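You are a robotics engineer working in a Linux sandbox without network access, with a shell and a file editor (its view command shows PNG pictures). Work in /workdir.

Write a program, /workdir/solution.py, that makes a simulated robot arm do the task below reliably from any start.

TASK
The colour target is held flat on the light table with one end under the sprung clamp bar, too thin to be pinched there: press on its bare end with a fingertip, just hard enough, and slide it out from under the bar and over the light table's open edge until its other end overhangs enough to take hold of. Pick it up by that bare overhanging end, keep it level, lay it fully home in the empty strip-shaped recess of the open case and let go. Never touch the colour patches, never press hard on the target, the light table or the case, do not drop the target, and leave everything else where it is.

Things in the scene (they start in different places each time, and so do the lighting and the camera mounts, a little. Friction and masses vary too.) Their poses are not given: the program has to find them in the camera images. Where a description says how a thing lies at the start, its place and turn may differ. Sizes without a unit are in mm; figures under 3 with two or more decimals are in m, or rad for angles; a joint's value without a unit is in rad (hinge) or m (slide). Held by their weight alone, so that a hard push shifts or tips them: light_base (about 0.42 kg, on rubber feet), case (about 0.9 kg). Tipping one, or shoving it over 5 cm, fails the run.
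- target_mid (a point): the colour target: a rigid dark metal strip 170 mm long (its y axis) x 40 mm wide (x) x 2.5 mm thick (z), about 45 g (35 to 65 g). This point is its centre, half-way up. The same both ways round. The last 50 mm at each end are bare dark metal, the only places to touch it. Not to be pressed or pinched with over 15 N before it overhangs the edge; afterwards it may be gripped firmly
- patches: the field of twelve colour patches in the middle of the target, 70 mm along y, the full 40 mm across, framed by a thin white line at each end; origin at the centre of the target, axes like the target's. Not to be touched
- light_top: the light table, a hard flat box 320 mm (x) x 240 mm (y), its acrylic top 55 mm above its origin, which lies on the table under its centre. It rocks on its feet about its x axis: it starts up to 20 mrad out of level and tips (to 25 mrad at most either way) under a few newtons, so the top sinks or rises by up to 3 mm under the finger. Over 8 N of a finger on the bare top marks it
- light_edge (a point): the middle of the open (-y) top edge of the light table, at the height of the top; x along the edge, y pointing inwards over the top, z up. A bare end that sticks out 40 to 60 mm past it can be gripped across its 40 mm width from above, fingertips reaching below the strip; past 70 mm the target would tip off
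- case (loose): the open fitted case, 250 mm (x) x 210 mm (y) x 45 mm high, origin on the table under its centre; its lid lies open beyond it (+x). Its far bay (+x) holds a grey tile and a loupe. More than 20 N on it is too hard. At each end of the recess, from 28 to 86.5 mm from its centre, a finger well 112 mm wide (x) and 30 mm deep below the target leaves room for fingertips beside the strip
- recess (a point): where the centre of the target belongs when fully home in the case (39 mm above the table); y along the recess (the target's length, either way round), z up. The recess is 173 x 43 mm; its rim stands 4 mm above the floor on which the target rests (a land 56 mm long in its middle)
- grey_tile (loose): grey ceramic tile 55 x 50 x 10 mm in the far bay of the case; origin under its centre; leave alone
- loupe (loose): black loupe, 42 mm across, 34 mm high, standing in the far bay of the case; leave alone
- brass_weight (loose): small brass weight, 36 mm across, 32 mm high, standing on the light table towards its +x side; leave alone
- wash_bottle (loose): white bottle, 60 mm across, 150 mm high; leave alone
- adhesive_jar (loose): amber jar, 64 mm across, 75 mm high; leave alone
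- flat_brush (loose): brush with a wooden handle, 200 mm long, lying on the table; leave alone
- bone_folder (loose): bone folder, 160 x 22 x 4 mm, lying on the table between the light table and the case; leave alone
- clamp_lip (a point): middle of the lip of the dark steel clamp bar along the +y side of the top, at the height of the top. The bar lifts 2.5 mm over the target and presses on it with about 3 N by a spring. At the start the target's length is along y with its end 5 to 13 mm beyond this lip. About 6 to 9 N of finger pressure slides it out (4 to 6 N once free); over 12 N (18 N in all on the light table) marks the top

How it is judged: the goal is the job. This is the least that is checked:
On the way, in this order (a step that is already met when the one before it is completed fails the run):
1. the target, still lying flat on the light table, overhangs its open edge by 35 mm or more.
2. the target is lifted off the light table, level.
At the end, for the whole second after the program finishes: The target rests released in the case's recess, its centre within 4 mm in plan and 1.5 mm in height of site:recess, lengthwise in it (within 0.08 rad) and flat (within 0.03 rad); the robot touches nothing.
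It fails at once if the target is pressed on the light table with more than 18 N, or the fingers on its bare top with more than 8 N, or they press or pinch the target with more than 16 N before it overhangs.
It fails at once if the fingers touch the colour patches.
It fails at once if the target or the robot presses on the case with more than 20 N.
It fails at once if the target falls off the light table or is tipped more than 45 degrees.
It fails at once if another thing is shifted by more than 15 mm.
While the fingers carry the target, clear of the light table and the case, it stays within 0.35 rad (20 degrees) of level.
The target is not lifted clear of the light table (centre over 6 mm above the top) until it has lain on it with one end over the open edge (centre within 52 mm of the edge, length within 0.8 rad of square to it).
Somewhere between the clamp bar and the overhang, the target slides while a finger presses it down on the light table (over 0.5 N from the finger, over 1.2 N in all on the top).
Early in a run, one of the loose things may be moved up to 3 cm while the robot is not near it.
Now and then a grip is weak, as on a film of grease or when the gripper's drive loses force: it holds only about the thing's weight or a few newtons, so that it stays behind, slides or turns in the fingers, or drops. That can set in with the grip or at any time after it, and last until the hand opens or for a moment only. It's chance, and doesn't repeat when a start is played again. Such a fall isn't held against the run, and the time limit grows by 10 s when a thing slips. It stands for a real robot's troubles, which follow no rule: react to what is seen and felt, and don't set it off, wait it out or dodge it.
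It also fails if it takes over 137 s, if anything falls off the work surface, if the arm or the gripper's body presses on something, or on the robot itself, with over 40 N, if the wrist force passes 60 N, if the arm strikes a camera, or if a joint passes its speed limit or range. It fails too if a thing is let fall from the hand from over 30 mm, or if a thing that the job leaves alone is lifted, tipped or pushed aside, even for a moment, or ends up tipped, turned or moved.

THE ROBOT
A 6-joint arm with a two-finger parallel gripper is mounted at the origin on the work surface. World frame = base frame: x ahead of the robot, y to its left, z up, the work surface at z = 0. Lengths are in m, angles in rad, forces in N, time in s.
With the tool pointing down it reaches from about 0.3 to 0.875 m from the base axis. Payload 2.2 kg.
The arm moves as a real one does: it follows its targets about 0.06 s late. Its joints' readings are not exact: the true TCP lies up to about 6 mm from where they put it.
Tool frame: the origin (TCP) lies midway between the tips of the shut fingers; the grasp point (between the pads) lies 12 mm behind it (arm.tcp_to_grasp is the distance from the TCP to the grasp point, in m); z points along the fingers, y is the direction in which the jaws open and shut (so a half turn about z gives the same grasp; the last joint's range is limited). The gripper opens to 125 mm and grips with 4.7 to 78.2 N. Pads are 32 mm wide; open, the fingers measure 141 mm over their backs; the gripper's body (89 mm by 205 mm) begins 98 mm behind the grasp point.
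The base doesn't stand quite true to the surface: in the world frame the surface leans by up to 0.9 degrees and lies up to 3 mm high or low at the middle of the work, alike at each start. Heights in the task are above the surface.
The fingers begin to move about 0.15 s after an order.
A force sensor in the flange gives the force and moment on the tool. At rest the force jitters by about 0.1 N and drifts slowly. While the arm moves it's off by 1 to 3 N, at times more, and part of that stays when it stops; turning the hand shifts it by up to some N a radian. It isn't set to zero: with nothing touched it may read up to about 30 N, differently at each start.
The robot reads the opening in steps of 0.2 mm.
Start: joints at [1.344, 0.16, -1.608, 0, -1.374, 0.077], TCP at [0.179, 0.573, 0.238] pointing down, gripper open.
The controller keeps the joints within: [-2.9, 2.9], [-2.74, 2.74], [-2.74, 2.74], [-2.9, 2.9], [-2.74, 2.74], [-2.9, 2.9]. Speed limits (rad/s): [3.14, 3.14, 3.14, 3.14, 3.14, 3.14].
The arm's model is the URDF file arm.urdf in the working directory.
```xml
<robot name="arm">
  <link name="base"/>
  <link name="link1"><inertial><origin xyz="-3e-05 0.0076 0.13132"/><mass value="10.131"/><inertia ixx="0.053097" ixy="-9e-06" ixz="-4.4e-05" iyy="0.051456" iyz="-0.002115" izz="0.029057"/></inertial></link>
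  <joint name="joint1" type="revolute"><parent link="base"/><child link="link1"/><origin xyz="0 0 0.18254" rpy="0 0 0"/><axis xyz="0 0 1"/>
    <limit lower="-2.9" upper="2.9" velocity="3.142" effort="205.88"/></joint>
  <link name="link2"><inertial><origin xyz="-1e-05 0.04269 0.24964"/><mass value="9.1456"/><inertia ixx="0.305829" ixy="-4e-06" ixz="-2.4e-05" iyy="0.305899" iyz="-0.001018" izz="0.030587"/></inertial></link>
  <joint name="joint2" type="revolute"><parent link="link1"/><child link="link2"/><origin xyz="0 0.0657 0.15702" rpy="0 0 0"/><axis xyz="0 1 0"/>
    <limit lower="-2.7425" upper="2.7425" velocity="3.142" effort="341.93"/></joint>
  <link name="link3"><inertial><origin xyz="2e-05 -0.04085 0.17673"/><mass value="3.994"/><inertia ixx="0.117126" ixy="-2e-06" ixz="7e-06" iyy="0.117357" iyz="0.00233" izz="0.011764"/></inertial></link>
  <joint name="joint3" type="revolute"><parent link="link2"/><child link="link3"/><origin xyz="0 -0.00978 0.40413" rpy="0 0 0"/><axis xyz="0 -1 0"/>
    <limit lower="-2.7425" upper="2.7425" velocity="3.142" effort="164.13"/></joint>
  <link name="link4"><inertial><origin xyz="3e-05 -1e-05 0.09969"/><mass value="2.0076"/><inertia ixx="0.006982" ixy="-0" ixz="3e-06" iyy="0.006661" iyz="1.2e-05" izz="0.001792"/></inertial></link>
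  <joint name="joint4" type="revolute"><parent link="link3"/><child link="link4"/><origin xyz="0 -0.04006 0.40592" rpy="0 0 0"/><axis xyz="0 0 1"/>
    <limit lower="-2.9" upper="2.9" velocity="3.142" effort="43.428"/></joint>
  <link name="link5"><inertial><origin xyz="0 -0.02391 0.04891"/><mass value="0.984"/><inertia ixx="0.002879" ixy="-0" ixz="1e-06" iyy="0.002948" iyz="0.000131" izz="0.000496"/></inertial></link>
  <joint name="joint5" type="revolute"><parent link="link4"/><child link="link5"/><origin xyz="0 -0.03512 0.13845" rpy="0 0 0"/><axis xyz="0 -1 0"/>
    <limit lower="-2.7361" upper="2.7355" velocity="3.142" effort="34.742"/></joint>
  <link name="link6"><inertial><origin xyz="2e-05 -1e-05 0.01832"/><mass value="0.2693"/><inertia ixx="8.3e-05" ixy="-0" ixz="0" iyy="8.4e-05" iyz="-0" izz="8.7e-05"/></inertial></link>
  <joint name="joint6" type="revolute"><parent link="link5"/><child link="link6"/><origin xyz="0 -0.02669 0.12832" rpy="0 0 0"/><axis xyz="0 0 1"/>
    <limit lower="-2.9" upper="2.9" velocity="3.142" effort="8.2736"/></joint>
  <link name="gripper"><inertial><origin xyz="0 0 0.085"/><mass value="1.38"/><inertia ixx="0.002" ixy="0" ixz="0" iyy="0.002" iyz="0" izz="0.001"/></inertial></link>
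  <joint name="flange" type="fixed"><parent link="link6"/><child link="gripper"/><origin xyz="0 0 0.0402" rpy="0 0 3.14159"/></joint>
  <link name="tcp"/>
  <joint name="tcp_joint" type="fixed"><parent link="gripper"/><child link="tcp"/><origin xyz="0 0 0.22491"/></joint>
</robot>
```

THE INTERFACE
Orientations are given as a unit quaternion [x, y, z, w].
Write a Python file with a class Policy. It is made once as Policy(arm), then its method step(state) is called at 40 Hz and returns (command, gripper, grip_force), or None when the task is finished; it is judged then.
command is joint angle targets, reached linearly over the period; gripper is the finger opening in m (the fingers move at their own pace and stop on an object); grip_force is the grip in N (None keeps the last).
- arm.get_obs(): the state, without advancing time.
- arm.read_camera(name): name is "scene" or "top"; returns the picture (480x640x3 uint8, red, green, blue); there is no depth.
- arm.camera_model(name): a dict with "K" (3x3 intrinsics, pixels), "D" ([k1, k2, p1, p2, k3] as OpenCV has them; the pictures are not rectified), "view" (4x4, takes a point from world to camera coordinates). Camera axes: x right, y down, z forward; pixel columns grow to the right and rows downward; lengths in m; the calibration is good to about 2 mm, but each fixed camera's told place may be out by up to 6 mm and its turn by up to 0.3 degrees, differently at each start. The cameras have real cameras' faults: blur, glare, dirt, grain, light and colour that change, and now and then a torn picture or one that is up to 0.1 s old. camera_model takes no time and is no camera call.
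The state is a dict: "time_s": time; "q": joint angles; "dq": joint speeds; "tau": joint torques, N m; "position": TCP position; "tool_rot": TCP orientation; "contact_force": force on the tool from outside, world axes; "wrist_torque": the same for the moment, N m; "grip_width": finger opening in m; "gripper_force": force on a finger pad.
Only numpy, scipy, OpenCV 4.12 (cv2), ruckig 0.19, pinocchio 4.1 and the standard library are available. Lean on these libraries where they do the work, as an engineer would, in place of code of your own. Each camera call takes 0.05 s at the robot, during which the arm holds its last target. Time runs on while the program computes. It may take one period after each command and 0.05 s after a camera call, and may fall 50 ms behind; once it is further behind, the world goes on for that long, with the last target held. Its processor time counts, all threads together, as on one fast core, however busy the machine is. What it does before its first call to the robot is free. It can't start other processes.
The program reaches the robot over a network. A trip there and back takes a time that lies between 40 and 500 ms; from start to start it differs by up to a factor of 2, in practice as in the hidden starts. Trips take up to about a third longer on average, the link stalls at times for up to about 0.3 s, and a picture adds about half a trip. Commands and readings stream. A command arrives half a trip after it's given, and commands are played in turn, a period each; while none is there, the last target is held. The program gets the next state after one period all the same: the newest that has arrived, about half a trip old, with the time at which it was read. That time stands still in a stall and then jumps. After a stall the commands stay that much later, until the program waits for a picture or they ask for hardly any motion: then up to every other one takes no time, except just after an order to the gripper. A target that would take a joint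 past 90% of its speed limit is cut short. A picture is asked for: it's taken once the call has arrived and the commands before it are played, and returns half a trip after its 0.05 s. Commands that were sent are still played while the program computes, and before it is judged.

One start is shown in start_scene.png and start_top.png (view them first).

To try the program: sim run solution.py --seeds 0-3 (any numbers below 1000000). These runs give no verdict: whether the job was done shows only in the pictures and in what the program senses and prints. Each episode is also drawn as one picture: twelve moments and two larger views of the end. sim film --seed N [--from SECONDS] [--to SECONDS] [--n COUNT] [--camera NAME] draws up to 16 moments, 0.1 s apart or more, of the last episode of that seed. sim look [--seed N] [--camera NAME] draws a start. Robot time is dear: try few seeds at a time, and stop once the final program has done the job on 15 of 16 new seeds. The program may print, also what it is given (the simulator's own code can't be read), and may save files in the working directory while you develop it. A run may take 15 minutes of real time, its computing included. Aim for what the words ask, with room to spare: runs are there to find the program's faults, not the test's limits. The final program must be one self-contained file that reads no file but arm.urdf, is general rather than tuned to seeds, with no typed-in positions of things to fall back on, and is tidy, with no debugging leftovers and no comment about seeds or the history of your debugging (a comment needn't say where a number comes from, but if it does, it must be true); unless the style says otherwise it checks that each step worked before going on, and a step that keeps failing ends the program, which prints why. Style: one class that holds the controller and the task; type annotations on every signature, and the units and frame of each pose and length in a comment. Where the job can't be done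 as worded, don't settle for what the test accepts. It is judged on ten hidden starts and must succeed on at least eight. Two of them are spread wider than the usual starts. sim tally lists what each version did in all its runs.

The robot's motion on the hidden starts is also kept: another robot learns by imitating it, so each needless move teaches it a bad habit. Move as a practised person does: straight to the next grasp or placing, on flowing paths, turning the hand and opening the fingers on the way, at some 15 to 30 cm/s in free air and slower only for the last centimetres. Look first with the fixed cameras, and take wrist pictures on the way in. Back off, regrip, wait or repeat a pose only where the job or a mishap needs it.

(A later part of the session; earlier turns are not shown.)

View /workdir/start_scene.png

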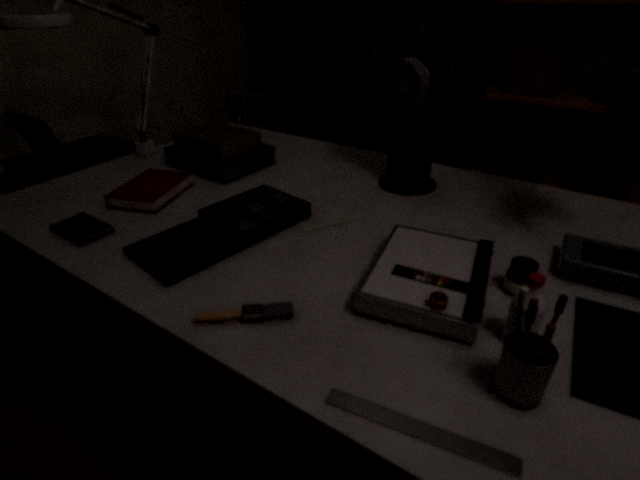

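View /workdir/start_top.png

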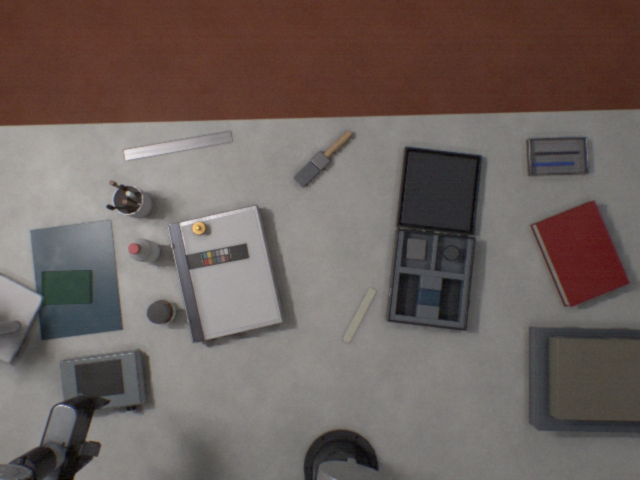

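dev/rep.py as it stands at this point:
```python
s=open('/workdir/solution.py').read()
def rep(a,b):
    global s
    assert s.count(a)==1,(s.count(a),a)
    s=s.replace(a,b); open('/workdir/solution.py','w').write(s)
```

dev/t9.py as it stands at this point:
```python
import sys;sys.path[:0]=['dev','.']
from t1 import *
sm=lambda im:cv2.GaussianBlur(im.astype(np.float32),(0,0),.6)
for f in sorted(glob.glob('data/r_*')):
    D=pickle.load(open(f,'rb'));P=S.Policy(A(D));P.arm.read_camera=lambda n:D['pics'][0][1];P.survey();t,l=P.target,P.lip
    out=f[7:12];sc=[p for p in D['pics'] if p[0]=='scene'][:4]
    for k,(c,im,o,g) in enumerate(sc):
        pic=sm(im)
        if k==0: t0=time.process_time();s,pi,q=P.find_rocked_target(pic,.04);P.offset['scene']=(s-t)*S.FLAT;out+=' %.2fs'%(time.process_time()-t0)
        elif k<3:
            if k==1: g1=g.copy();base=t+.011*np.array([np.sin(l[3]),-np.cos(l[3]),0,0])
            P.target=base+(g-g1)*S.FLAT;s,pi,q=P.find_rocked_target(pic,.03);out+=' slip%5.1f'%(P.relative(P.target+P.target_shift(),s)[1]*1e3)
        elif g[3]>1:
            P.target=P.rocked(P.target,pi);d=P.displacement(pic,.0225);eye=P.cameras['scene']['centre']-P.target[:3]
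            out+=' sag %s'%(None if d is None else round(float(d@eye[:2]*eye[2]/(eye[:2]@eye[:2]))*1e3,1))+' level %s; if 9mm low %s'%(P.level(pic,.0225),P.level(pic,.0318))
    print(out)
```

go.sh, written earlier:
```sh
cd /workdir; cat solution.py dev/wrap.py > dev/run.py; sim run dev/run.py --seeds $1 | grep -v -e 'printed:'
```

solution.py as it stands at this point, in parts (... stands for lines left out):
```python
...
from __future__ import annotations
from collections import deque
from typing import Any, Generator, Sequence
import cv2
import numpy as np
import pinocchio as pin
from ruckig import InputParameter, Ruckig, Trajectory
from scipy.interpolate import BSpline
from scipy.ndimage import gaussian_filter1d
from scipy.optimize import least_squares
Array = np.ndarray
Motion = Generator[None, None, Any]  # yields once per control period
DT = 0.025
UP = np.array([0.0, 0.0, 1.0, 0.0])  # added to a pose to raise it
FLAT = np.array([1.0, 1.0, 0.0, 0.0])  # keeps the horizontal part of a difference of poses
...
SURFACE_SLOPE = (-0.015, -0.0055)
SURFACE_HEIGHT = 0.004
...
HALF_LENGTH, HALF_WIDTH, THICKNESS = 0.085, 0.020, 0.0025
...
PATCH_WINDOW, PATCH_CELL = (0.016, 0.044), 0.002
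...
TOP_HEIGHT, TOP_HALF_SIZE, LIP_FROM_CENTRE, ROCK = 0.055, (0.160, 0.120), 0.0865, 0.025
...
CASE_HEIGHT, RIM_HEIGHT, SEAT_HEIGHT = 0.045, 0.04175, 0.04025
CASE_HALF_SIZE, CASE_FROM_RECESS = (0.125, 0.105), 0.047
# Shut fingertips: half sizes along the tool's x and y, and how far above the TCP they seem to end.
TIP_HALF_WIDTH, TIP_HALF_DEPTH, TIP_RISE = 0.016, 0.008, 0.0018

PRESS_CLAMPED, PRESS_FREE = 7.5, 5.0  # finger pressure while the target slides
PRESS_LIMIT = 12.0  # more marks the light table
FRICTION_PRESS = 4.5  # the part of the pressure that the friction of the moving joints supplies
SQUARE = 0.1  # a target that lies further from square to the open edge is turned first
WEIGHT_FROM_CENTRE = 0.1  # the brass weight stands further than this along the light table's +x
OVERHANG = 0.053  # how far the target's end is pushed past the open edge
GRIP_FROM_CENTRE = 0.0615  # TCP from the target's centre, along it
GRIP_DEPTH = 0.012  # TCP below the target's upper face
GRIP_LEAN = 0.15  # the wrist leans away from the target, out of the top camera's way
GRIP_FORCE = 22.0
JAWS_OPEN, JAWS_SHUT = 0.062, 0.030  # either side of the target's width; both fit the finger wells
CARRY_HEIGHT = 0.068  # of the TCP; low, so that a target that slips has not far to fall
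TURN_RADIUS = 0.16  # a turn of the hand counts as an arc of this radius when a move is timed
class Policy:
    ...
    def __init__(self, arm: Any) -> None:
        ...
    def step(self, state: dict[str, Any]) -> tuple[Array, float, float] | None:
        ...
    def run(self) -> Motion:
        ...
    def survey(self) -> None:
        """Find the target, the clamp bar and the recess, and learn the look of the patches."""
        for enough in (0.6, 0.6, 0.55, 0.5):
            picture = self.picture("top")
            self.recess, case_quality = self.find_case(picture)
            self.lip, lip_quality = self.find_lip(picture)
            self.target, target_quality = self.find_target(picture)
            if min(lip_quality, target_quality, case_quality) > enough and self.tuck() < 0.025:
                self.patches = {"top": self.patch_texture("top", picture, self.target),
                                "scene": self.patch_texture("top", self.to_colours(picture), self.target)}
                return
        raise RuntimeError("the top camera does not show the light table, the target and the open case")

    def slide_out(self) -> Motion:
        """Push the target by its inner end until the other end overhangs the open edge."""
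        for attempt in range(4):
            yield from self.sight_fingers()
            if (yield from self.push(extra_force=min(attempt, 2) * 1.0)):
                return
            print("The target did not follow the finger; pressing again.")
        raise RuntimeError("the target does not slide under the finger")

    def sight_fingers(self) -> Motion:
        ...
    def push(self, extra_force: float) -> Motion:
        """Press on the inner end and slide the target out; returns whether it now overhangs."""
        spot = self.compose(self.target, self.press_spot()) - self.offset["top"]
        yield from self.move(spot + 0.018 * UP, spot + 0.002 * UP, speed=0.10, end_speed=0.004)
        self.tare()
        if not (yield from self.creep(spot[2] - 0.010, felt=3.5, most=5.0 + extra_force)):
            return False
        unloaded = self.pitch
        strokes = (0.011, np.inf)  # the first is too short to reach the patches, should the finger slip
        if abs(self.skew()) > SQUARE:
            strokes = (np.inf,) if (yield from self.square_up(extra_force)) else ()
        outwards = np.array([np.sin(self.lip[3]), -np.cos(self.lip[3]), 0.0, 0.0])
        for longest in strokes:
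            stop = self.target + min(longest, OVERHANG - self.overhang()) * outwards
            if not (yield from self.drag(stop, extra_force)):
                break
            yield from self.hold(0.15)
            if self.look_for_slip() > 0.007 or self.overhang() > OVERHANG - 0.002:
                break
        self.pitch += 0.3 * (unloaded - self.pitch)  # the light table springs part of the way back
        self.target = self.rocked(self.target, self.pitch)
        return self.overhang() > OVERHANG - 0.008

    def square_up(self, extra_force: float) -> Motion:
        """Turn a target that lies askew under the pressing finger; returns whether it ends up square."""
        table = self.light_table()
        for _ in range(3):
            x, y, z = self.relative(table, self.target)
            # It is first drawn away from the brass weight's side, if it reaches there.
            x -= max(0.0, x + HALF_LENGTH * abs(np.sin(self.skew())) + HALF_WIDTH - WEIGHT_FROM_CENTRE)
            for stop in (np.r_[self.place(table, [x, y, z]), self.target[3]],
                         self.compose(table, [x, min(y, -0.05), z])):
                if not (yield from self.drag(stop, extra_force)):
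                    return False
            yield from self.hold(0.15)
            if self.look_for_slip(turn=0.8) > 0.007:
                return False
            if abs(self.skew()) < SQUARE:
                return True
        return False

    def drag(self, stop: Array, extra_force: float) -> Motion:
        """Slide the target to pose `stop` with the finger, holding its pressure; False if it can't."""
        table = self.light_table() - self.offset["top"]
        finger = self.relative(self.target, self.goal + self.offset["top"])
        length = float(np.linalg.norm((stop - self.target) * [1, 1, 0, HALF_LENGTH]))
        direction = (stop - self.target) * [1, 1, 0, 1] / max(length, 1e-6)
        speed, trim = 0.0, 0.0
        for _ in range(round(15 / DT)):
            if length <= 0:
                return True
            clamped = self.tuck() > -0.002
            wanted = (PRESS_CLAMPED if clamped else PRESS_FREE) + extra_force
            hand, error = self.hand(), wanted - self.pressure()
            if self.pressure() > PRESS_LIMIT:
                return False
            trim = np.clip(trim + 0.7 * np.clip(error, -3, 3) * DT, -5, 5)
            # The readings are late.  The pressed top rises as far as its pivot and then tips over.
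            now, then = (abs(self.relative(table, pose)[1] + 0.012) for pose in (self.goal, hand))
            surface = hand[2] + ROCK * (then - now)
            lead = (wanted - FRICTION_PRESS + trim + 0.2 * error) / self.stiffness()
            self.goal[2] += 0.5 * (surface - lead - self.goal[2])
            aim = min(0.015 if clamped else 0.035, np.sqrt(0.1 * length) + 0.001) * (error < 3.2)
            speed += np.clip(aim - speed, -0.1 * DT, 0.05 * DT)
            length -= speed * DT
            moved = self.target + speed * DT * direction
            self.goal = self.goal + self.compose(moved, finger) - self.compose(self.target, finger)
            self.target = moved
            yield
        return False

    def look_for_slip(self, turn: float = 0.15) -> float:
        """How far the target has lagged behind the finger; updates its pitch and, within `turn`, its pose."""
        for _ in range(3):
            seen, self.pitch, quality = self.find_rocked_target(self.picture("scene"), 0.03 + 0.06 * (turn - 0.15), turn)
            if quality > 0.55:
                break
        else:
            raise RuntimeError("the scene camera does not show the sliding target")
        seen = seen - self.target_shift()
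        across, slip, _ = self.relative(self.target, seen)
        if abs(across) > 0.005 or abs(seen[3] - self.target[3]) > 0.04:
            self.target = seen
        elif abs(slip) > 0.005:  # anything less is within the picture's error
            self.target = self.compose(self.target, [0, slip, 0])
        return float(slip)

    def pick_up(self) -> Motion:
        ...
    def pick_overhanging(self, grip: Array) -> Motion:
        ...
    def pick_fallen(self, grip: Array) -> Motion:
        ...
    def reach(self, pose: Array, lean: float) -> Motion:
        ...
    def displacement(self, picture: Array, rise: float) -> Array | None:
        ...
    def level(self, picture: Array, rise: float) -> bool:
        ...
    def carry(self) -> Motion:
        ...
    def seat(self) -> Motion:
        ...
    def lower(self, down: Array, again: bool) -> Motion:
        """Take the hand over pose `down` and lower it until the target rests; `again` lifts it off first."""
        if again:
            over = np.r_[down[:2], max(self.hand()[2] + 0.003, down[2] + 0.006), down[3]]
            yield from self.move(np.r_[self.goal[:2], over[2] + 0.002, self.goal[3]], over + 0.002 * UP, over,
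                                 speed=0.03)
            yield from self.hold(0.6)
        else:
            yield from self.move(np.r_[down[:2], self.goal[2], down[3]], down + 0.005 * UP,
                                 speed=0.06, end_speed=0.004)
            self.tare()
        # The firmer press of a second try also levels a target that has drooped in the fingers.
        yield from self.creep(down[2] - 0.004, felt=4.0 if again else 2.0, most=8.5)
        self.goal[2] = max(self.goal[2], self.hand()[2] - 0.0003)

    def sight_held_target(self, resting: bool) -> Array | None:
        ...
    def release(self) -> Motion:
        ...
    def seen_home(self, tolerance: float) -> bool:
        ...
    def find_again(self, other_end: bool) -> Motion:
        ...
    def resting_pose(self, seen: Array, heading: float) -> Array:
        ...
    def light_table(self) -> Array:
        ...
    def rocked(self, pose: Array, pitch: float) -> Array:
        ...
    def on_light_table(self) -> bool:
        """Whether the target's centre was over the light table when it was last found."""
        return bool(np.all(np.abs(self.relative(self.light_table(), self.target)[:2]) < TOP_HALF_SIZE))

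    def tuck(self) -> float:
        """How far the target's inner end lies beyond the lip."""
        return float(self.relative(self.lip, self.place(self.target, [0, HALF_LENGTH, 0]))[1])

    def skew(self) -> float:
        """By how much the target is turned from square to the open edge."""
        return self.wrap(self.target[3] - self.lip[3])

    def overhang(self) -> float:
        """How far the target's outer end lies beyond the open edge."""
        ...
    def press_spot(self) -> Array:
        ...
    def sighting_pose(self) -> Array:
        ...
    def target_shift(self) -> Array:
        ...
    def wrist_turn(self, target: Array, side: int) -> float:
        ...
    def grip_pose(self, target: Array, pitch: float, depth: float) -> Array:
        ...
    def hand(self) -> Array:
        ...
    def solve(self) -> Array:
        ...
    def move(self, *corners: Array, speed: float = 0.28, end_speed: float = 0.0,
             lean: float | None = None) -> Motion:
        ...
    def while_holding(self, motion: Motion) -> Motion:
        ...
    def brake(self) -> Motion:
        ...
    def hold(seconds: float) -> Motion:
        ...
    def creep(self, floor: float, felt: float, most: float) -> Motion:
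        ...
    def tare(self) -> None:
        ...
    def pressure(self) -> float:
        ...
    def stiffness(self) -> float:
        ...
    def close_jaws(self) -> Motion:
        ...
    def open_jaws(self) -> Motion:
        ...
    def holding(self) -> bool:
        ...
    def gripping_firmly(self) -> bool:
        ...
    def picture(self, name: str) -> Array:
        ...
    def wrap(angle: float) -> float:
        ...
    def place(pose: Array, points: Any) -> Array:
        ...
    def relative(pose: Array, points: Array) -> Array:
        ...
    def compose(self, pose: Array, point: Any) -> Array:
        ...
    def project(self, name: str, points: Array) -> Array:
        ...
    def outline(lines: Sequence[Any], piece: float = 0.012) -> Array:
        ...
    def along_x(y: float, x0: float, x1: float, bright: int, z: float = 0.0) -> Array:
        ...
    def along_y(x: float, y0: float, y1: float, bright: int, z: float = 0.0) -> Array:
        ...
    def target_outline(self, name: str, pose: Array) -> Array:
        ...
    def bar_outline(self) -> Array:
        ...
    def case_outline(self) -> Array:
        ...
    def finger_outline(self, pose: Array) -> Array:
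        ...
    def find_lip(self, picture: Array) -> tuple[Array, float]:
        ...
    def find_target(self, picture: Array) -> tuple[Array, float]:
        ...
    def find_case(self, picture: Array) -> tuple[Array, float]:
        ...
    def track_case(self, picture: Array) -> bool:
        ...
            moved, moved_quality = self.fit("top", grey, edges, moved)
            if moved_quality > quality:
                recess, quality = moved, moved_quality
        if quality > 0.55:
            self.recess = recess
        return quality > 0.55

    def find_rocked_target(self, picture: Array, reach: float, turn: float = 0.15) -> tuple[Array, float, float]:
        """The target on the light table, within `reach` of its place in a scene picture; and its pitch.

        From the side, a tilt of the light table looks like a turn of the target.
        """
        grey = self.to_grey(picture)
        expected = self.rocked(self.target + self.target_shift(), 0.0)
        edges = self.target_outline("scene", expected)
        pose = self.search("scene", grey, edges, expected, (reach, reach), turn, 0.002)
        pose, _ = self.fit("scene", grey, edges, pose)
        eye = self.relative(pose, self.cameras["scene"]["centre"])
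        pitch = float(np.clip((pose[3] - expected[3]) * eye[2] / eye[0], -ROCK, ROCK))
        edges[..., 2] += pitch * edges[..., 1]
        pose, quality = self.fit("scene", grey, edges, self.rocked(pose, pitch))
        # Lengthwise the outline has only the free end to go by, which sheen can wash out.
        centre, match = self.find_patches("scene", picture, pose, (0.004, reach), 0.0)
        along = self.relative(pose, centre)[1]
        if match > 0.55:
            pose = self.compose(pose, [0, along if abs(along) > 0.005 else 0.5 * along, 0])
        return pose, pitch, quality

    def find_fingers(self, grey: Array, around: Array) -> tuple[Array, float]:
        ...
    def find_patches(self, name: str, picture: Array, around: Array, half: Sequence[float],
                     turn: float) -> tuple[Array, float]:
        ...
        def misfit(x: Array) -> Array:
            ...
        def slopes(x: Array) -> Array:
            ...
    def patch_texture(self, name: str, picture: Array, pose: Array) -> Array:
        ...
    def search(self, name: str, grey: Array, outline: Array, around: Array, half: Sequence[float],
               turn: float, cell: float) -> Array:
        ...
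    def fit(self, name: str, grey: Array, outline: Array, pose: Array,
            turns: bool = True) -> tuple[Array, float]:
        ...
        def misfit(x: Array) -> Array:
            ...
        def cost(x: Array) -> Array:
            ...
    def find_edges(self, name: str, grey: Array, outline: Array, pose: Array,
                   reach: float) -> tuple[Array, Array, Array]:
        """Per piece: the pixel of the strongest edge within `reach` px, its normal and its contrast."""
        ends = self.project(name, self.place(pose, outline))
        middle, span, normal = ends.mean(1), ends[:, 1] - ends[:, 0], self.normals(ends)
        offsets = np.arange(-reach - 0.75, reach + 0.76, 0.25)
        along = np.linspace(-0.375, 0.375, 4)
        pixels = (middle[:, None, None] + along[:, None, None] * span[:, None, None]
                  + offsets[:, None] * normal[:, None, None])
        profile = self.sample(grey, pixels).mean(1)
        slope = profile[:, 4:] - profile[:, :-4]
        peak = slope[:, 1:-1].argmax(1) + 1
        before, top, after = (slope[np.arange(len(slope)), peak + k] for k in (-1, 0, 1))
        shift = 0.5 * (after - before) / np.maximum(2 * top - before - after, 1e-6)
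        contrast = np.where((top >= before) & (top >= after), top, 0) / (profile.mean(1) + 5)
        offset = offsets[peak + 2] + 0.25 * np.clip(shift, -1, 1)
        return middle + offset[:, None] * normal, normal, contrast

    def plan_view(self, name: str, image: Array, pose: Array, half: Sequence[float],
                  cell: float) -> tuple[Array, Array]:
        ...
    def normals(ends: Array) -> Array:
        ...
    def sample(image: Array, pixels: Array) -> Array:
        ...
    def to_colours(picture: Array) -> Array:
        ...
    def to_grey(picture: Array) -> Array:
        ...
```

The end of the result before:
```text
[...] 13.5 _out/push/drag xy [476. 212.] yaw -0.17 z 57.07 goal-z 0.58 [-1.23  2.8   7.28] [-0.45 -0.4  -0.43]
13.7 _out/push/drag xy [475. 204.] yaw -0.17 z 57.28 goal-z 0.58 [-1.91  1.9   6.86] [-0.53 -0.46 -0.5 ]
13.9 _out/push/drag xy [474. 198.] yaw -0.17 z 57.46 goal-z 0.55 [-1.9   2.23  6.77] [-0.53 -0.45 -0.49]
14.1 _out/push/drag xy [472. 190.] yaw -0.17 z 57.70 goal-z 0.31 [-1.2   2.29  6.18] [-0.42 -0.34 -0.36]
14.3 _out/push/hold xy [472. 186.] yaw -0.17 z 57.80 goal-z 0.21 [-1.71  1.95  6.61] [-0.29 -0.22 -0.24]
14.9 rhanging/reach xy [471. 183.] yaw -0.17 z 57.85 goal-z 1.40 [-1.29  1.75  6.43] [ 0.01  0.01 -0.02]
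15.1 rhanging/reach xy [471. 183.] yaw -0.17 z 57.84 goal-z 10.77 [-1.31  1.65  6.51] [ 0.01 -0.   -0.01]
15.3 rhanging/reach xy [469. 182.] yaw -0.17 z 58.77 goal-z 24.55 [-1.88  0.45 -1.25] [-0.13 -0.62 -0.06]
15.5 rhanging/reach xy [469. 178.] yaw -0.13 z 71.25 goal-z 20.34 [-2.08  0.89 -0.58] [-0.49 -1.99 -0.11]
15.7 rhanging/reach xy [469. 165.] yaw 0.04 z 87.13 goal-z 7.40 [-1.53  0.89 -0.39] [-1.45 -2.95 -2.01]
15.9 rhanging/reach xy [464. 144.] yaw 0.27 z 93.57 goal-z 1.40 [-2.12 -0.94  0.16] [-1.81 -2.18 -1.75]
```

```bash
cd /workdir && cat > dev/t22.py <<'E'
import pickle,glob,numpy as np
R=[]
for f in glob.glob('data/r_*'):
    L=pickle.load(open(f,'rb'))['log']
    if len(L[0])<5: continue
    ks=[k for k,l in enumerate(L) if 'creep' in l[2]]
    if not ks: continue
    F0=np.median([l[0]['contact_force'][2] for l in L[ks[0]-30:ks[0]]])
    G=np.array([l[1] for l in L]);H=np.array([l[3] for l in L])
    for k in range(ks[0],len(L)-4):
        if 'drag' not in L[k][2]: continue
        v=(H[k+3]-H[k-3])[:2]/.15;s=np.linalg.norm(v)
        if s<.008: continue
        j=k-40+np.argmin(np.linalg.norm(G[k-40:k+1,:2]-H[k,:2],axis=1));r=np.hypot(*H[k,:2])
        F=L[k][0]['contact_force'][2]-F0
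        R.append([v@H[k,:2]/r/s,F,F+4400/r*(G[j,2]-H[k,2]),'square' in L[k][2],int(f[7:12])])
R=np.array(R);e=[-1,-.8,-.6,-.4,-.3,-.2,-.1,-.05,0,.05,.1,.2,.3,.5,.7,1]
for a,b in zip(e,e[1:]):
    m=(R[:,0]>=a)&(R[:,0]<b)
    if m.sum():print(a,b,m.sum(),len(set(R[m,4])),'sq %.1f'%R[m,3].mean(),'F',np.percentile(R[m,1],[5,50,95]).round(1),'fric',np.percentile(R[m,2],[5,50,95]).round(1))
E
python dev/t22.py
```

```text
-1 -0.8 163 4 sq 1.0 F [4.1 4.9 6.8] fric [3.6 5.  8.3]
-0.8 -0.6 243 7 sq 0.4 F [4.9 6.1 8.4] fric [2.9 6.3 8.9]
-0.6 -0.4 879 19 sq 0.0 F [4.8 5.6 7.4] fric [2.2 4.7 7.4]
-0.4 -0.3 506 18 sq 0.0 F [4.8 5.8 8. ] fric [2.8 5.1 7.7]
-0.3 -0.2 332 17 sq 0.0 F [5.1 6.  8.2] fric [3.6 6.4 8.2]
-0.2 -0.1 260 13 sq 0.0 F [5.  6.  8.3] fric [2.6 6.3 7.7]
-0.1 -0.05 92 11 sq 0.0 F [4.7 6.  8.4] fric [3.6 6.2 7.7]
-0.05 0 60 7 sq 0.0 F [4.6 5.8 7.8] fric [3.9 6.7 7.7]
0 0.05 37 8 sq 0.0 F [5.6 6.1 9. ] fric [3.6 7.2 8.3]
0.05 0.1 6 4 sq 0.0 F [8.6 8.8 9.4] fric [4.9 5.4 6. ]
0.1 0.2 11 8 sq 0.0 F [7.  8.4 9.4] fric [3.4 5.  8. ]
0.2 0.3 4 3 sq 0.0 F [6.9 8.  9.3] fric [ 3.4  4.5 10.2]
0.3 0.5 4 3 sq 0.2 F [6.8 7.5 8.4] fric [3.4 4.  7.9]
0.5 0.7 46 4 sq 0.8 F [7.5 8.3 9.7] fric [ 8.8 12.6 13.9]
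0.7 1 260 3 sq 1.0 F [ 7.8  9.3 11.5] fric [ 9.  11.3 14. ]
```

```bash
cd /workdir && cat > dev/e1.py <<'E'
import sys;sys.path[:0]=['dev']
from rep import rep
rep('''FRICTION_PRESS = 4.5  # the part of the pressure that the friction of the moving joints supplies
''','''# The pressure that the friction of the moving joints supplies, as the arm draws in and as it extends.
FRICTION_PRESS = (4.5, 11.0)
''')
rep('''            lead = (wanted - FRICTION_PRESS + trim + 0.2 * error) / self.stiffness()
''','''            travel = (self.compose(self.target + 0.001 * direction, finger)
                      - self.compose(self.target, finger)) / 0.001  # of the finger, per unit of length
            extending = travel[:2] @ hand[:2] / (np.hypot(*travel[:2]) * np.hypot(*hand[:2]) + 1e-9)
            friction = np.interp(extending, (0.0, 0.5), FRICTION_PRESS)
            lead = (wanted - friction + trim + 0.2 * error) / self.stiffness()
''')
rep('''            moved = self.target + speed * DT * direction
            self.goal = self.goal + self.compose(moved, finger) - self.compose(self.target, finger)
            self.target = moved
''','''            self.goal = self.goal + speed * DT * travel
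            self.target = self.target + speed * DT * direction
''')
rep('''    def look_for_slip(self, turn: float = 0.15) -> float:
        """How far the target has lagged behind the finger; updates its pitch and, within `turn`, its pose."""''','''    def look_for_slip(self, reach: float) -> float:
        """How far (up to `reach`) the target has lagged behind the finger; updates its pose and pitch."""''')
rep('''0.03 + 0.06 * (turn - 0.15), turn)''','''reach)''')
rep('''reach: float, turn: float = 0.15) -> tuple''','''reach: float) -> tuple''')
rep('''(reach, reach), turn, 0.002)
        pose, _ =''','''(reach, reach), max(0.15, 6 * reach - 0.1), 0.002)
        pose, _ =''')
rep("self.look_for_slip(turn=0.8)","self.look_for_slip(0.08)")
rep("self.look_for_slip() >","self.look_for_slip(0.03) >")
rep("max(0.15, 6 * reach - 0.1)","5 * reach")
rep("self.creep(down[2] - 0.004, felt","self.creep(down[2] - 0.007, felt")
rep('''"""Find the target, the clamp bar and the recess, and''','''"""Find the recess, the clamp bar and the target, and''')
rep('''"""Push the target by its inner end until the other end overhangs the open edge."""''','''"""Push the target by its inner end, clamped or not, until the other end overhangs the open edge."""''')
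E
python dev/e1.py; sed -i "s/turn=.15):/turn):/" dev/wrap.py; awk 'length>110{print FILENAME": "FNR}' solution.py; python dev/t9.py | tail -70 | cut -c1-120; bash dev/go.sh 8236,8307 | cut -c1-200
```

```text
21598 0.04s slip  5.8 slip 22.3 sag None level True; if 9mm low True
28397 0.04s slip  2.7 slip  0.9 sag 0.1 level True; if 9mm low False
32713 0.04s slip  2.4 slip -0.8 sag None level True; if 9mm low True
33116 0.05s slip  0.3 slip -1.4 sag None level True; if 9mm low True
39405 0.05s slip 10.4 slip-26.9
43450 0.05s slip  1.3 slip -1.8 sag -5.8 level True; if 9mm low True
45814 0.05s slip  0.2 slip -0.9 sag -1.8 level True; if 9mm low False
45877 0.04s slip -0.7 slip -3.3 sag -3.5 level True; if 9mm low True
49491 0.05s slip 11.8 slip 11.6
50223 0.05s slip  0.6 slip -2.1 sag -3.1 level True; if 9mm low True
52006 0.04s slip  2.6 slip -0.7 sag 1.2 level True; if 9mm low False
61049 0.05s slip  4.3 slip  3.5 sag 2.2 level True; if 9mm low False
61072 0.04s slip 41.5 slip 32.9 sag None level True; if 9mm low True
61583 0.04s slip  1.8 slip -0.2 sag 1.4 level True; if 9mm low False
62068 0.05s slip 20.0 slip -2.1 sag None level True; if 9mm low True
66248 0.05s slip-26.0 slip-26.8 sag -11.3 level True; if 9mm low True
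67841 0.05s slip  0.4 slip -1.9 sag -1.6 level True; if 9mm low False
69178 0.06s slip  3.0 slip -1.5 sag 0.1 level True; if 9mm low False
69953 0.05s slip  2.5 slip  2.1 sag 0.9 level True; if 9mm low False
70865 0.05s slip  1.3 slip -1.7 sag 3.2 level True; if 9mm low False
71532 0.05s slip  3.5 slip -0.1 sag 2.5 level True; if 9mm low False
74508 0.05s slip  3.6 slip  3.6 sag None level True; if 9mm low True
74958 0.04s slip  3.9 slip  0.4 sag 5.0 level True; if 9mm low False
76882 0.04s slip  2.2 slip -2.6 sag 0.9 level True; if 9mm low False
seed 8236: ran (41.7 s, 0.61 s of it while the program computed)
  peaks (forces smoothed over 0.04 s; joint_speed as a share of its limit): {'wrist_N': 9.02, 'joint_speed': 0.53}
    id 39405
    0.4 target [ 520.8  112.5   57.5 1181.2] recess [ 516.9 -235.7   41.8 -192.1] tuck -122.5
    4.5 offs [2.8 8.3] [-7.5 -3. ] pitch 4 q 1.00 1.00
    8.7 creep True z 57.0 above floor 9.5
    10.8 drag True F min/med/max [3.7 5.  6.7]
    14.5 drag True F min/med/max [2.8 4.5 7.2]
    15.3 slip [-2.7  2.3  4.6 -8.3] q 0.95 over 25.2
    16.7 drag True F min/med/max [4.7 5.8 8.3]
    17.4 slip [ -1.3   2.   -0.4 -13.6] q 0.90 over 53.0
    22.6 lag None [-2.5  2.2 -8.3] m 0.51 w 39.7 depth 11.5
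    25.4 held [ 3.1  3.5 26.9] m 0.96 off [ 2.8  3.6 24.1] excess 26.0 F -0.5
    30.3 creep True z 26.2 above floor 4.4
    31.0 held [-1.3  0.2 20. ] m 0.96 off [ 1.4 -0.7 -7.2] excess -3.3 F 6.4
    37.1 creep True z 26.0 above floor 4.2
    37.7 held [-1.3  0.1 22.5] m 0.95 off [ 0.1 -0.5  4.2] excess -3.2 F 7.5
    40.1 home? True [ 0.6 -0.5 -3. ] m 0.95
    The target is in the recess.
seed 8307: ran (36.75 s, 0.54 s of it while the program computed)
  peaks (forces smoothed over 0.04 s; joint_speed as a share of its limit): {'wrist_N': 11.62, 'joint_speed': 0.51}
    id 65234
    0.7 target [ 536.4  161.8   57.5 1051. ] recess [ 519.8 -313.9   41.8   74.3] tuck -58.0
    4.8 offs [-5.4 14.4] [-1.1  3.6] pitch 10 q 1.00 0.96
    8.9 creep True z 57.4 above floor 9.9
    8.9 drag True F min/med/max [0. 0. 0.]
    12.5 drag True F min/med/max [3.7 7.  8.4]
    13.4 slip [  7.5   3.8 106.3  25. ] q 0.95 over 10.7
    13.4 drag True F min/med/max [6.7 6.7 6.7]
    14.3 drag True F min/med/max [6.8 7.  9.7]
    15.2 slip [ 0.7 -0.3  2.3 25. ] q 0.90 over 15.0
    16.9 drag True F min/med/max [ 8.2  8.6 11.5]
    17.9 slip [ 1.3 -1.8 38.6 25. ] q 0.95 over 53.0
    23.3 lag [0.1 0.3] [0.1 0.3 2.5] m 0.64 w 39.5 depth 13.3
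    26.4 held [ 2.  -0.6  2.5] m 0.95 off [ 1.5 -0.5 -0.6] excess 27.8 F -1.4
    31.7 creep True z 24.8 above floor 4.8
    32.4 held [-0.3  0.   0.4] m 0.96 off [ 0.2 -0.5 -0.9] excess -2.7 F 7.3
    35.1 home? True [ 0.4 -0.5 -5.9] m 0.96
    The target is in the recess.
seed 8236 drawn, picture: /workdir/pics/film_98_8236.png
seed 8307 drawn, picture: /workdir/pics/film_98_8307.png
2 run
```

```bash
cd /workdir && python -c "
import pickle,numpy as np
np.set_printoptions(precision=2,suppress=True,linewidth=200)
for i in ('65234',):
    L=pickle.load(open('data/r_%s.pkl'%i,'rb'))['log'];print(i)
    k0=[k for k,l in enumerate(L) if 'creep' in l[2]][0];F0=np.median([l[0]['contact_force'] for l in L[k0-30:k0]],axis=0)
    for k,(st,g,n,h,o) in enumerate(L):
        if k%6==0 and 8.5<st['time_s']<20: print('%.1f %-14s'%(st['time_s'],n[-14:]),'xy',(h[:2]*1e3).round(0),(g[:2]*1e3).round(0),'yaw %.2f z %.2f goal %.2f'%(h[3],h[2]*1e3,(g[2])*1e3),np.array(st['contact_force'])-F0,np.array(st['dq'])[:3].round(3)*10)
"
```

```text
65234
8.5 sh/creep/creep xy [479. 183.] [479. 183.] yaw 1.05 z 57.58 goal 56.99 [0.07 0.39 1.9 ] [ 0.01 -0.    0.  ]
8.7 sh/creep/creep xy [479. 183.] [479. 183.] yaw 1.05 z 57.58 goal 56.99 [0.54 0.54 1.71] [-0.01  0.   -0.01]
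8.8 sh/creep/creep xy [479. 183.] [479. 183.] yaw 1.05 z 57.49 goal 56.90 [-0.11  0.7   3.89] [0.02 0.02 0.  ]
8.9 square_up/drag xy [479. 183.] [480. 183.] yaw 1.05 z 57.43 goal 58.09 [-0.01  0.67  4.59] [ 0.   -0.   -0.03]
9.1 square_up/drag xy [480. 184.] [480. 184.] yaw 1.05 z 57.38 goal 58.06 [-0.5   1.43  5.06] [-0.   -0.   -0.01]
9.3 square_up/drag xy [480. 184.] [481. 184.] yaw 1.05 z 57.35 goal 58.03 [-0.63  1.98  6.35] [0.   0.02 0.01]
9.4 square_up/drag xy [480. 184.] [483. 185.] yaw 1.05 z 57.31 goal 57.99 [-0.69  1.25  5.73] [ 0.    0.01 -0.  ]
9.6 square_up/drag xy [480. 183.] [485. 186.] yaw 1.04 z 57.31 goal 57.97 [0.16 0.7  5.31] [-0.02  0.   -0.01]
9.7 square_up/drag xy [480. 184.] [487. 187.] yaw 1.02 z 57.15 goal 57.84 [-0.26  1.4   6.71] [0.02 0.17 0.17]
9.8 square_up/drag xy [481. 184.] [490. 188.] yaw 0.99 z 57.03 goal 57.71 [-1.62  0.9   6.42] [-0.01  0.24  0.26]
10.0 square_up/drag xy [482. 184.] [493. 189.] yaw 0.95 z 56.99 goal 57.67 [-1.4   0.02  6.15] [-0.01  0.31  0.36]
10.2 square_up/drag xy [485. 186.] [495. 189.] yaw 0.88 z 56.93 goal 57.66 [-1.1   1.04  6.74] [-0.    0.4   0.44]
10.3 square_up/drag xy [487. 187.] [498. 190.] yaw 0.83 z 56.87 goal 57.66 [-1.69 -0.5   7.23] [0.   0.36 0.4 ]
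10.5 square_up/drag xy [489. 188.] [502. 190.] yaw 0.78 z 56.81 goal 57.69 [-2.3   1.15  7.47] [0.01 0.43 0.47]
10.5 square_up/drag xy [490. 188.] [505. 189.] yaw 0.76 z 56.81 goal 57.73 [-2.85  0.05  7.94] [-0.01  0.42  0.48]
10.8 square_up/drag xy [494. 190.] [508. 189.] yaw 0.68 z 56.75 goal 57.75 [-2.9   0.44  8.71] [-0.1   0.44  0.5 ]
10.9 square_up/drag xy [497. 190.] [512. 189.] yaw 0.62 z 56.73 goal 57.79 [-2.86 -0.27  7.61] [-0.14  0.46  0.51]
11.1 square_up/drag xy [500. 191.] [515. 188.] yaw 0.56 z 56.72 goal 57.82 [-3.35  0.63  7.6 ] [-0.16  0.46  0.53]
11.2 square_up/drag xy [504. 191.] [519. 187.] yaw 0.51 z 56.70 goal 57.86 [-3.36  1.07  6.9 ] [-0.19  0.47  0.54]
11.4 square_up/drag xy [507. 190.] [523. 186.] yaw 0.45 z 56.69 goal 57.90 [-3.42  0.97  6.9 ] [-0.22  0.47  0.54]
11.5 square_up/drag xy [511. 190.] [526. 185.] yaw 0.39 z 56.70 goal 57.95 [-3.6  -0.3   6.62] [-0.25  0.46  0.54]
11.7 square_up/drag xy [514. 189.] [530. 183.] yaw 0.35 z 56.68 goal 57.99 [-3.87  1.2   6.94] [-0.27  0.47  0.54]
11.8 square_up/drag xy [517. 188.] [534. 181.] yaw 0.29 z 56.66 goal 58.04 [-4.01  1.51  6.73] [-0.29  0.47  0.55]
12.0 square_up/drag xy [521. 187.] [538. 179.] yaw 0.23 z 56.67 goal 58.11 [-4.52  2.03  7.07] [-0.31  0.45  0.56]
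12.1 square_up/drag xy [525. 186.] [541. 177.] yaw 0.17 z 56.67 goal 58.16 [-4.22  2.09  7.26] [-0.33  0.45  0.55]
12.3 square_up/drag xy [528. 185.] [543. 176.] yaw 0.12 z 56.71 goal 58.24 [-4.39  2.42  6.76] [-0.36  0.45  0.54]
12.4 square_up/drag xy [532. 183.] [545. 175.] yaw 0.07 z 56.71 goal 58.28 [-4.3   2.55  7.36] [-0.38  0.45  0.55]
12.6 square_up/hold xy [536. 181.] [545. 175.] yaw -0.00 z 56.76 goal 58.30 [-4.81  3.31  7.31] [-0.39  0.41  0.51]
13.4 square_up/drag xy [544. 176.] [545. 175.] yaw -0.11 z 56.85 goal 57.68 [-5.12  3.18  6.65] [-0.01  0.    0.  ]
13.6 square_up/drag xy [544. 176.] [546. 174.] yaw -0.11 z 56.84 goal 57.74 [-5.    3.08  6.81] [-0.01 -0.   -0.  ]
13.8 square_up/drag xy [544. 176.] [547. 173.] yaw -0.11 z 56.84 goal 57.78 [-5.01  3.41  6.6 ] [ 0.    0.   -0.01]
13.9 square_up/drag xy [544. 176.] [549. 172.] yaw -0.11 z 56.84 goal 57.84 [-5.21  3.06  7.19] [0.01 0.02 0.04]
14.1 square_up/drag xy [544. 176.] [551. 171.] yaw -0.11 z 56.78 goal 57.92 [-5.76  2.9   9.58] [-0.    0.03  0.05]
14.2 square_up/drag xy [545. 176.] [552. 170.] yaw -0.12 z 56.80 goal 57.97 [-5.59  3.67  8.89] [-0.12  0.14  0.17]
14.4 square_up/hold xy [547. 175.] [552. 170.] yaw -0.15 z 56.82 goal 57.97 [-5.89  3.95  8.29] [-0.23  0.24  0.3 ]
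15.4 _out/push/drag xy [551. 172.] [552. 170.] yaw -0.21 z 56.85 goal 56.99 [-5.61  3.42  8.34] [ 0.  0. -0.]
15.5 _out/push/drag xy [551. 172.] [551. 168.] yaw -0.21 z 56.89 goal 57.08 [-5.67  3.72  8.27] [0.   0.   0.01]
15.7 _out/push/drag xy [551. 172.] [551. 165.] yaw -0.21 z 56.89 goal 57.18 [-5.23  3.71  8.31] [-0.   -0.01  0.01]
15.8 _out/push/drag xy [551. 172.] [551. 161.] yaw -0.21 z 56.87 goal 57.30 [-5.53  3.71  9.07] [0.01 0.05 0.05]
16.0 _out/push/drag xy [551. 172.] [550. 156.] yaw -0.21 z 56.85 goal 57.50 [-5.69  4.98 11.  ] [-0.12 -0.01 -0.01]
16.1 _out/push/drag xy [552. 170.] [550. 151.] yaw -0.21 z 56.92 goal 57.67 [-5.26  4.95  9.02] [-0.27 -0.11 -0.13]
16.3 _out/push/drag xy [552. 168.] [549. 146.] yaw -0.21 z 56.98 goal 57.82 [-4.47  4.75  9.49] [-0.36 -0.21 -0.25]
16.5 _out/push/drag xy [551. 163.] [548. 141.] yaw -0.21 z 57.12 goal 57.99 [-4.3   4.6   8.79] [-0.51 -0.29 -0.33]
16.6 _out/push/drag xy [551. 159.] [548. 137.] yaw -0.21 z 57.22 goal 58.03 [-4.28  4.6   8.43] [-0.56 -0.32 -0.36]
16.7 _out/push/drag xy [550. 153.] [548. 134.] yaw -0.21 z 57.40 goal 58.02 [-4.91  4.09  8.19] [-0.55 -0.31 -0.35]
16.9 _out/push/drag xy [549. 147.] [548. 133.] yaw -0.21 z 57.55 goal 58.02 [-4.01  4.67  8.36] [-0.55 -0.3  -0.34]
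17.0 _out/push/hold xy [549. 143.] [548. 133.] yaw -0.21 z 57.65 goal 58.02 [-4.54  4.53  8.66] [-0.49 -0.26 -0.3 ]
18.0 rhanging/reach xy [548. 135.] [548. 133.] yaw -0.21 z 57.35 goal 58.46 [-4.    3.68  7.27] [0.   0.   0.01]
18.2 rhanging/reach xy [548. 135.] [548. 132.] yaw -0.21 z 57.36 goal 62.59 [-4.21  3.69  6.9 ] [-0.   -0.01 -0.01]
18.3 rhanging/reach xy [548. 135.] [547. 130.] yaw -0.21 z 57.34 goal 72.03 [-4.37  3.61  7.21] [0. 0. 0.]
18.4 rhanging/reach xy [548. 135.] [546. 121.] yaw -0.21 z 57.35 goal 82.90 [-4.49  3.33  7.05] [ 0. -0.  0.]
18.6 rhanging/reach xy [548. 135.] [545. 107.] yaw -0.21 z 57.38 goal 89.79 [-4.1   3.49  5.47] [ 0.01 -0.04 -0.04]
18.8 rhanging/reach xy [545. 133.] [543.  93.] yaw -0.21 z 59.34 goal 93.18 [-5.25  2.63 -1.98] [-0.14 -0.79  0.08]
18.9 rhanging/reach xy [545. 130.] [542.  79.] yaw -0.18 z 68.98 goal 94.68 [-5.03  2.56 -1.41] [-0.43 -1.58 -0.09]
19.1 rhanging/reach xy [547. 123.] [540.  65.] yaw -0.07 z 82.50 goal 94.99 [-4.83  3.07  0.28] [-1.14 -2.26 -1.23]
19.2 rhanging/reach xy [544. 110.] [539.  51.] yaw 0.09 z 89.59 goal 94.75 [-4.08  0.65  0.16] [-1.65 -2.1  -1.7 ]
19.4 rhanging/reach xy [543.  94.] [537.  37.] yaw 0.28 z 93.51 goal 94.02 [-3.13  1.16 -0.45] [-2.02 -1.72 -1.54]
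19.5 rhanging/reach xy [541.  84.] [536.  24.] yaw 0.42 z 94.76 goal 92.45 [-2.9   1.74 -0.25] [-2.29 -1.45 -1.32]
19.6 rhanging/reach xy [540.  67.] [535.  12.] yaw 0.64 z 95.47 goal 89.69 [-1.66  1.09 -0.88] [-2.7  -0.87 -0.8 ]
19.8 rhanging/reach xy [538.  56.] [534.   5.] yaw 0.78 z 95.32 goal 85.64 [-1.4  -0.02 -0.41] [-2.89 -0.44 -0.36]
20.0 rhanging/reach xy [536.  36.] [534.   3.] yaw 1.03 z 94.11 goal 78.53 [-0.15 -0.68 -0.88] [-3.03  0.35  0.22]
```

```bash
cd /workdir && cat > dev/e1.py <<'E'
import sys;sys.path[:0]=['dev']
from rep import rep
s=open('solution.py').read()
a=s.index('        unloaded = self.pitch\n');b=s.index('        self.pitch += 0.3')
rep(s[a:b],'''        unloaded, following = self.pitch, True
        if self.clamped() or abs(self.skew()) <= SQUARE:
            # The first stroke is too short to reach the patches, should the finger slip.
            following = yield from self.stroke(0.011, extra_force)
        if following and abs(self.skew()) > SQUARE:
            following = yield from self.square_up(extra_force)
        if following and self.overhang() < OVERHANG - 0.002:
            yield from self.stroke(np.inf, extra_force)
''')
rep('''    def square_up(self''','''    def stroke(self, longest: float, extra_force: float) -> Motion:
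        """Slide the target towards its overhang, by `longest` at most; returns whether it followed."""
        outwards = np.array([np.sin(self.lip[3]), -np.cos(self.lip[3]), 0.0, 0.0])
        length = np.clip(OVERHANG - self.overhang(), 0.0, longest)
        if not (yield from self.drag(self.target + length * outwards, extra_force)):
            return False
        yield from self.hold(0.15)
        return self.look_for_slip(0.03) < 0.007

    def square_up(self''')
rep("clamped = self.tuck() > -0.002","clamped = self.clamped()")
rep('''    def skew(self)''','''    def clamped(self) -> bool:
        """Whether the bar may still be pressing on the target."""
        return self.tuck() > -0.002

    def skew(self)''')
E
python dev/e1.py; awk 'length>110{print FILENAME": "FNR}' solution.py; sed -n 140,290p solution.py; python -m pyflakes solution.py 2>&1 | head; sim film --seed 7007 --from 17 --to 36 --n 16 --camera scene
```

```text
                yield from self.slide_out()
        else:
            raise RuntimeError("the target keeps slipping or will not go into the recess")
        print("The target is in the recess.")

    def survey(self) -> None:
        """Find the recess, the clamp bar and the target, and learn the look of the patches."""
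        for enough in (0.6, 0.6, 0.55, 0.5):
            picture = self.picture("top")
            self.recess, case_quality = self.find_case(picture)
            self.lip, lip_quality = self.find_lip(picture)
            self.target, target_quality = self.find_target(picture)
            if min(lip_quality, target_quality, case_quality) > enough and self.tuck() < 0.025:
                self.patches = {"top": self.patch_texture("top", picture, self.target),
                                "scene": self.patch_texture("top", self.to_colours(picture), self.target)}
                return
        raise RuntimeError("the top camera does not show the light table, the target and the open case")

    def slide_out(self) -> Motion:
        """Push the target by its inner end, clamped or not, until the other end overhangs the open edge."""
        for attempt in range(4):
            yield from self.sight_fingers()
            if (yield from self.push(extra_force=min(attempt, 2) * 1.0)):
                return
            print("The target did not follow the finger; pressing again.")
        raise RuntimeError("the target does not slide under the finger")

    def sight_fingers(self) -> Motion:
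        """Bring the shut fingers over the inner end and see them against it in the scene camera."""
        hover = self.sighting_pose() - self.offset["top"]
        self.opening = 0.0
        if np.linalg.norm((hover - self.goal)[:2]) > 0.15:  # pass over the bottles
            above = hover + max(self.goal[2] - hover[2], 0.05) * UP
            yield from self.move(0.35 * self.goal + 0.65 * above, above, hover, lean=0.0)
        else:
            yield from self.move(np.r_[self.goal[:2], hover[2], self.goal[3]], hover, lean=0.0)
        for enough in (0.65, 0.6, 0.55, 0.5):
            yield from self.hold(0.25)
            picture, hand = self.picture("scene"), self.hand()
            seen, self.pitch, target_quality = self.find_rocked_target(picture, 0.04)
            shift = self.target_shift() if self.sighted else (seen - self.target) * FLAT
            tips, finger_quality = self.find_fingers(self.to_grey(picture), hand + self.offset["top"] + shift)
            if min(target_quality, finger_quality) > enough:
                break
            yield from self.move(self.goal + 0.008 * UP)  # the tips may have merged with the dark target
        else:
            raise RuntimeError("the scene camera does not show the fingertips and the target")
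        self.offset["scene"] = (tips - hand) * FLAT
        self.offset["top"] = self.offset["scene"] - shift
        if self.sighted:
            self.target = self.rocked(seen - shift, 0.0)
        self.sighted = True

    def push(self, extra_force: float) -> Motion:
        """Press on the inner end and slide the target out; returns whether it now overhangs."""
        spot = self.compose(self.target, self.press_spot()) - self.offset["top"]
        yield from self.move(spot + 0.018 * UP, spot + 0.002 * UP, speed=0.10, end_speed=0.004)
        self.tare()
        if not (yield from self.creep(spot[2] - 0.010, felt=3.5, most=5.0 + extra_force)):
            return False
        unloaded, following = self.pitch, True
        if self.clamped() or abs(self.skew()) <= SQUARE:
            # The first stroke is too short to reach the patches, should the finger slip.
            following = yield from self.stroke(0.011, extra_force)
        if following and abs(self.skew()) > SQUARE:
            following = yield from self.square_up(extra_force)
        if following and self.overhang() < OVERHANG - 0.002:
            yield from self.stroke(np.inf, extra_force)
        self.pitch += 0.3 * (unloaded - self.pitch)  # the light table springs part of the way back
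        self.target = self.rocked(self.target, self.pitch)
        return self.overhang() > OVERHANG - 0.008

    def stroke(self, longest: float, extra_force: float) -> Motion:
        """Slide the target towards its overhang, by `longest` at most; returns whether it followed."""
        outwards = np.array([np.sin(self.lip[3]), -np.cos(self.lip[3]), 0.0, 0.0])
        length = np.clip(OVERHANG - self.overhang(), 0.0, longest)
        if not (yield from self.drag(self.target + length * outwards, extra_force)):
            return False
        yield from self.hold(0.15)
        return self.look_for_slip(0.03) < 0.007

    def square_up(self, extra_force: float) -> Motion:
        """Turn a target that lies askew under the pressing finger; returns whether it ends up square."""
        table = self.light_table()
        for _ in range(3):
            x, y, z = self.relative(table, self.target)
            # It is first drawn away from the brass weight's side, if it reaches there.
            x -= max(0.0, x + HALF_LENGTH * abs(np.sin(self.skew())) + HALF_WIDTH - WEIGHT_FROM_CENTRE)
            for stop in (np.r_[self.place(table, [x, y, z]), self.target[3]],
                         self.compose(table, [x, min(y, -0.05), z])):
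                if not (yield from self.drag(stop, extra_force)):
                    return False
            yield from self.hold(0.15)
            if self.look_for_slip(0.08) > 0.007:
                return False
            if abs(self.skew()) < SQUARE:
                return True
        return False

    def drag(self, stop: Array, extra_force: float) -> Motion:
        """Slide the target to pose `stop` with the finger, holding its pressure; False if it can't."""
        table = self.light_table() - self.offset["top"]
        finger = self.relative(self.target, self.goal + self.offset["top"])
        length = float(np.linalg.norm((stop - self.target) * [1, 1, 0, HALF_LENGTH]))
        direction = (stop - self.target) * [1, 1, 0, 1] / max(length, 1e-6)
        speed, trim = 0.0, 0.0
        for _ in range(round(15 / DT)):
            if length <= 0:
                return True
            clamped = self.clamped()
            wanted = (PRESS_CLAMPED if clamped else PRESS_FREE) + extra_force
            hand, error = self.hand(), wanted - self.pressure()
            if self.pressure() > PRESS_LIMIT:
                return False
            trim = np.clip(trim + 0.7 * np.clip(error, -3, 3) * DT, -5, 5)
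            # The readings are late.  The pressed top rises as far as its pivot and then tips over.
            now, then = (abs(self.relative(table, pose)[1] + 0.012) for pose in (self.goal, hand))
            surface = hand[2] + ROCK * (then - now)
            travel = (self.compose(self.target + 0.001 * direction, finger)
                      - self.compose(self.target, finger)) / 0.001  # of the finger, per unit of length
            extending = travel[:2] @ hand[:2] / (np.hypot(*travel[:2]) * np.hypot(*hand[:2]) + 1e-9)
            friction = np.interp(extending, (0.0, 0.5), FRICTION_PRESS)
            lead = (wanted - friction + trim + 0.2 * error) / self.stiffness()
            self.goal[2] += 0.5 * (surface - lead - self.goal[2])
            aim = min(0.015 if clamped else 0.035, np.sqrt(0.1 * length) + 0.001) * (error < 3.2)
            speed += np.clip(aim - speed, -0.1 * DT, 0.05 * DT)
            length -= speed * DT
            self.goal = self.goal + speed * DT * travel
            self.target = self.target + speed * DT * direction
            yield
        return False

    def look_for_slip(self, reach: float) -> float:
        """How far (up to `reach`) the target has lagged behind the finger; updates its pose and pitch."""
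        for _ in range(3):
            seen, self.pitch, quality = self.find_rocked_target(self.picture("scene"), reach)
            if quality > 0.55:
                break
        else:
            raise RuntimeError("the scene camera does not show the sliding target")
        seen = seen - self.target_shift()
        across, slip, _ = self.relative(self.target, seen)
        if abs(across) > 0.005 or abs(seen[3] - self.target[3]) > 0.04:
            self.target = seen
        elif abs(slip) > 0.005:  # anything less is within the picture's error
            self.target = self.compose(self.target, [0, slip, 0])
        return float(slip)

    def pick_up(self) -> Motion:
        """Grip the target's -y end across its width and lift it; returns whether it came along."""
        turn = {side: max(abs(self.wrist_turn(pose, side)) for pose in (self.target, self.recess))
picture: /workdir/pics/part_4_7007.png
```

View /workdir/pics/part_4_7007.png

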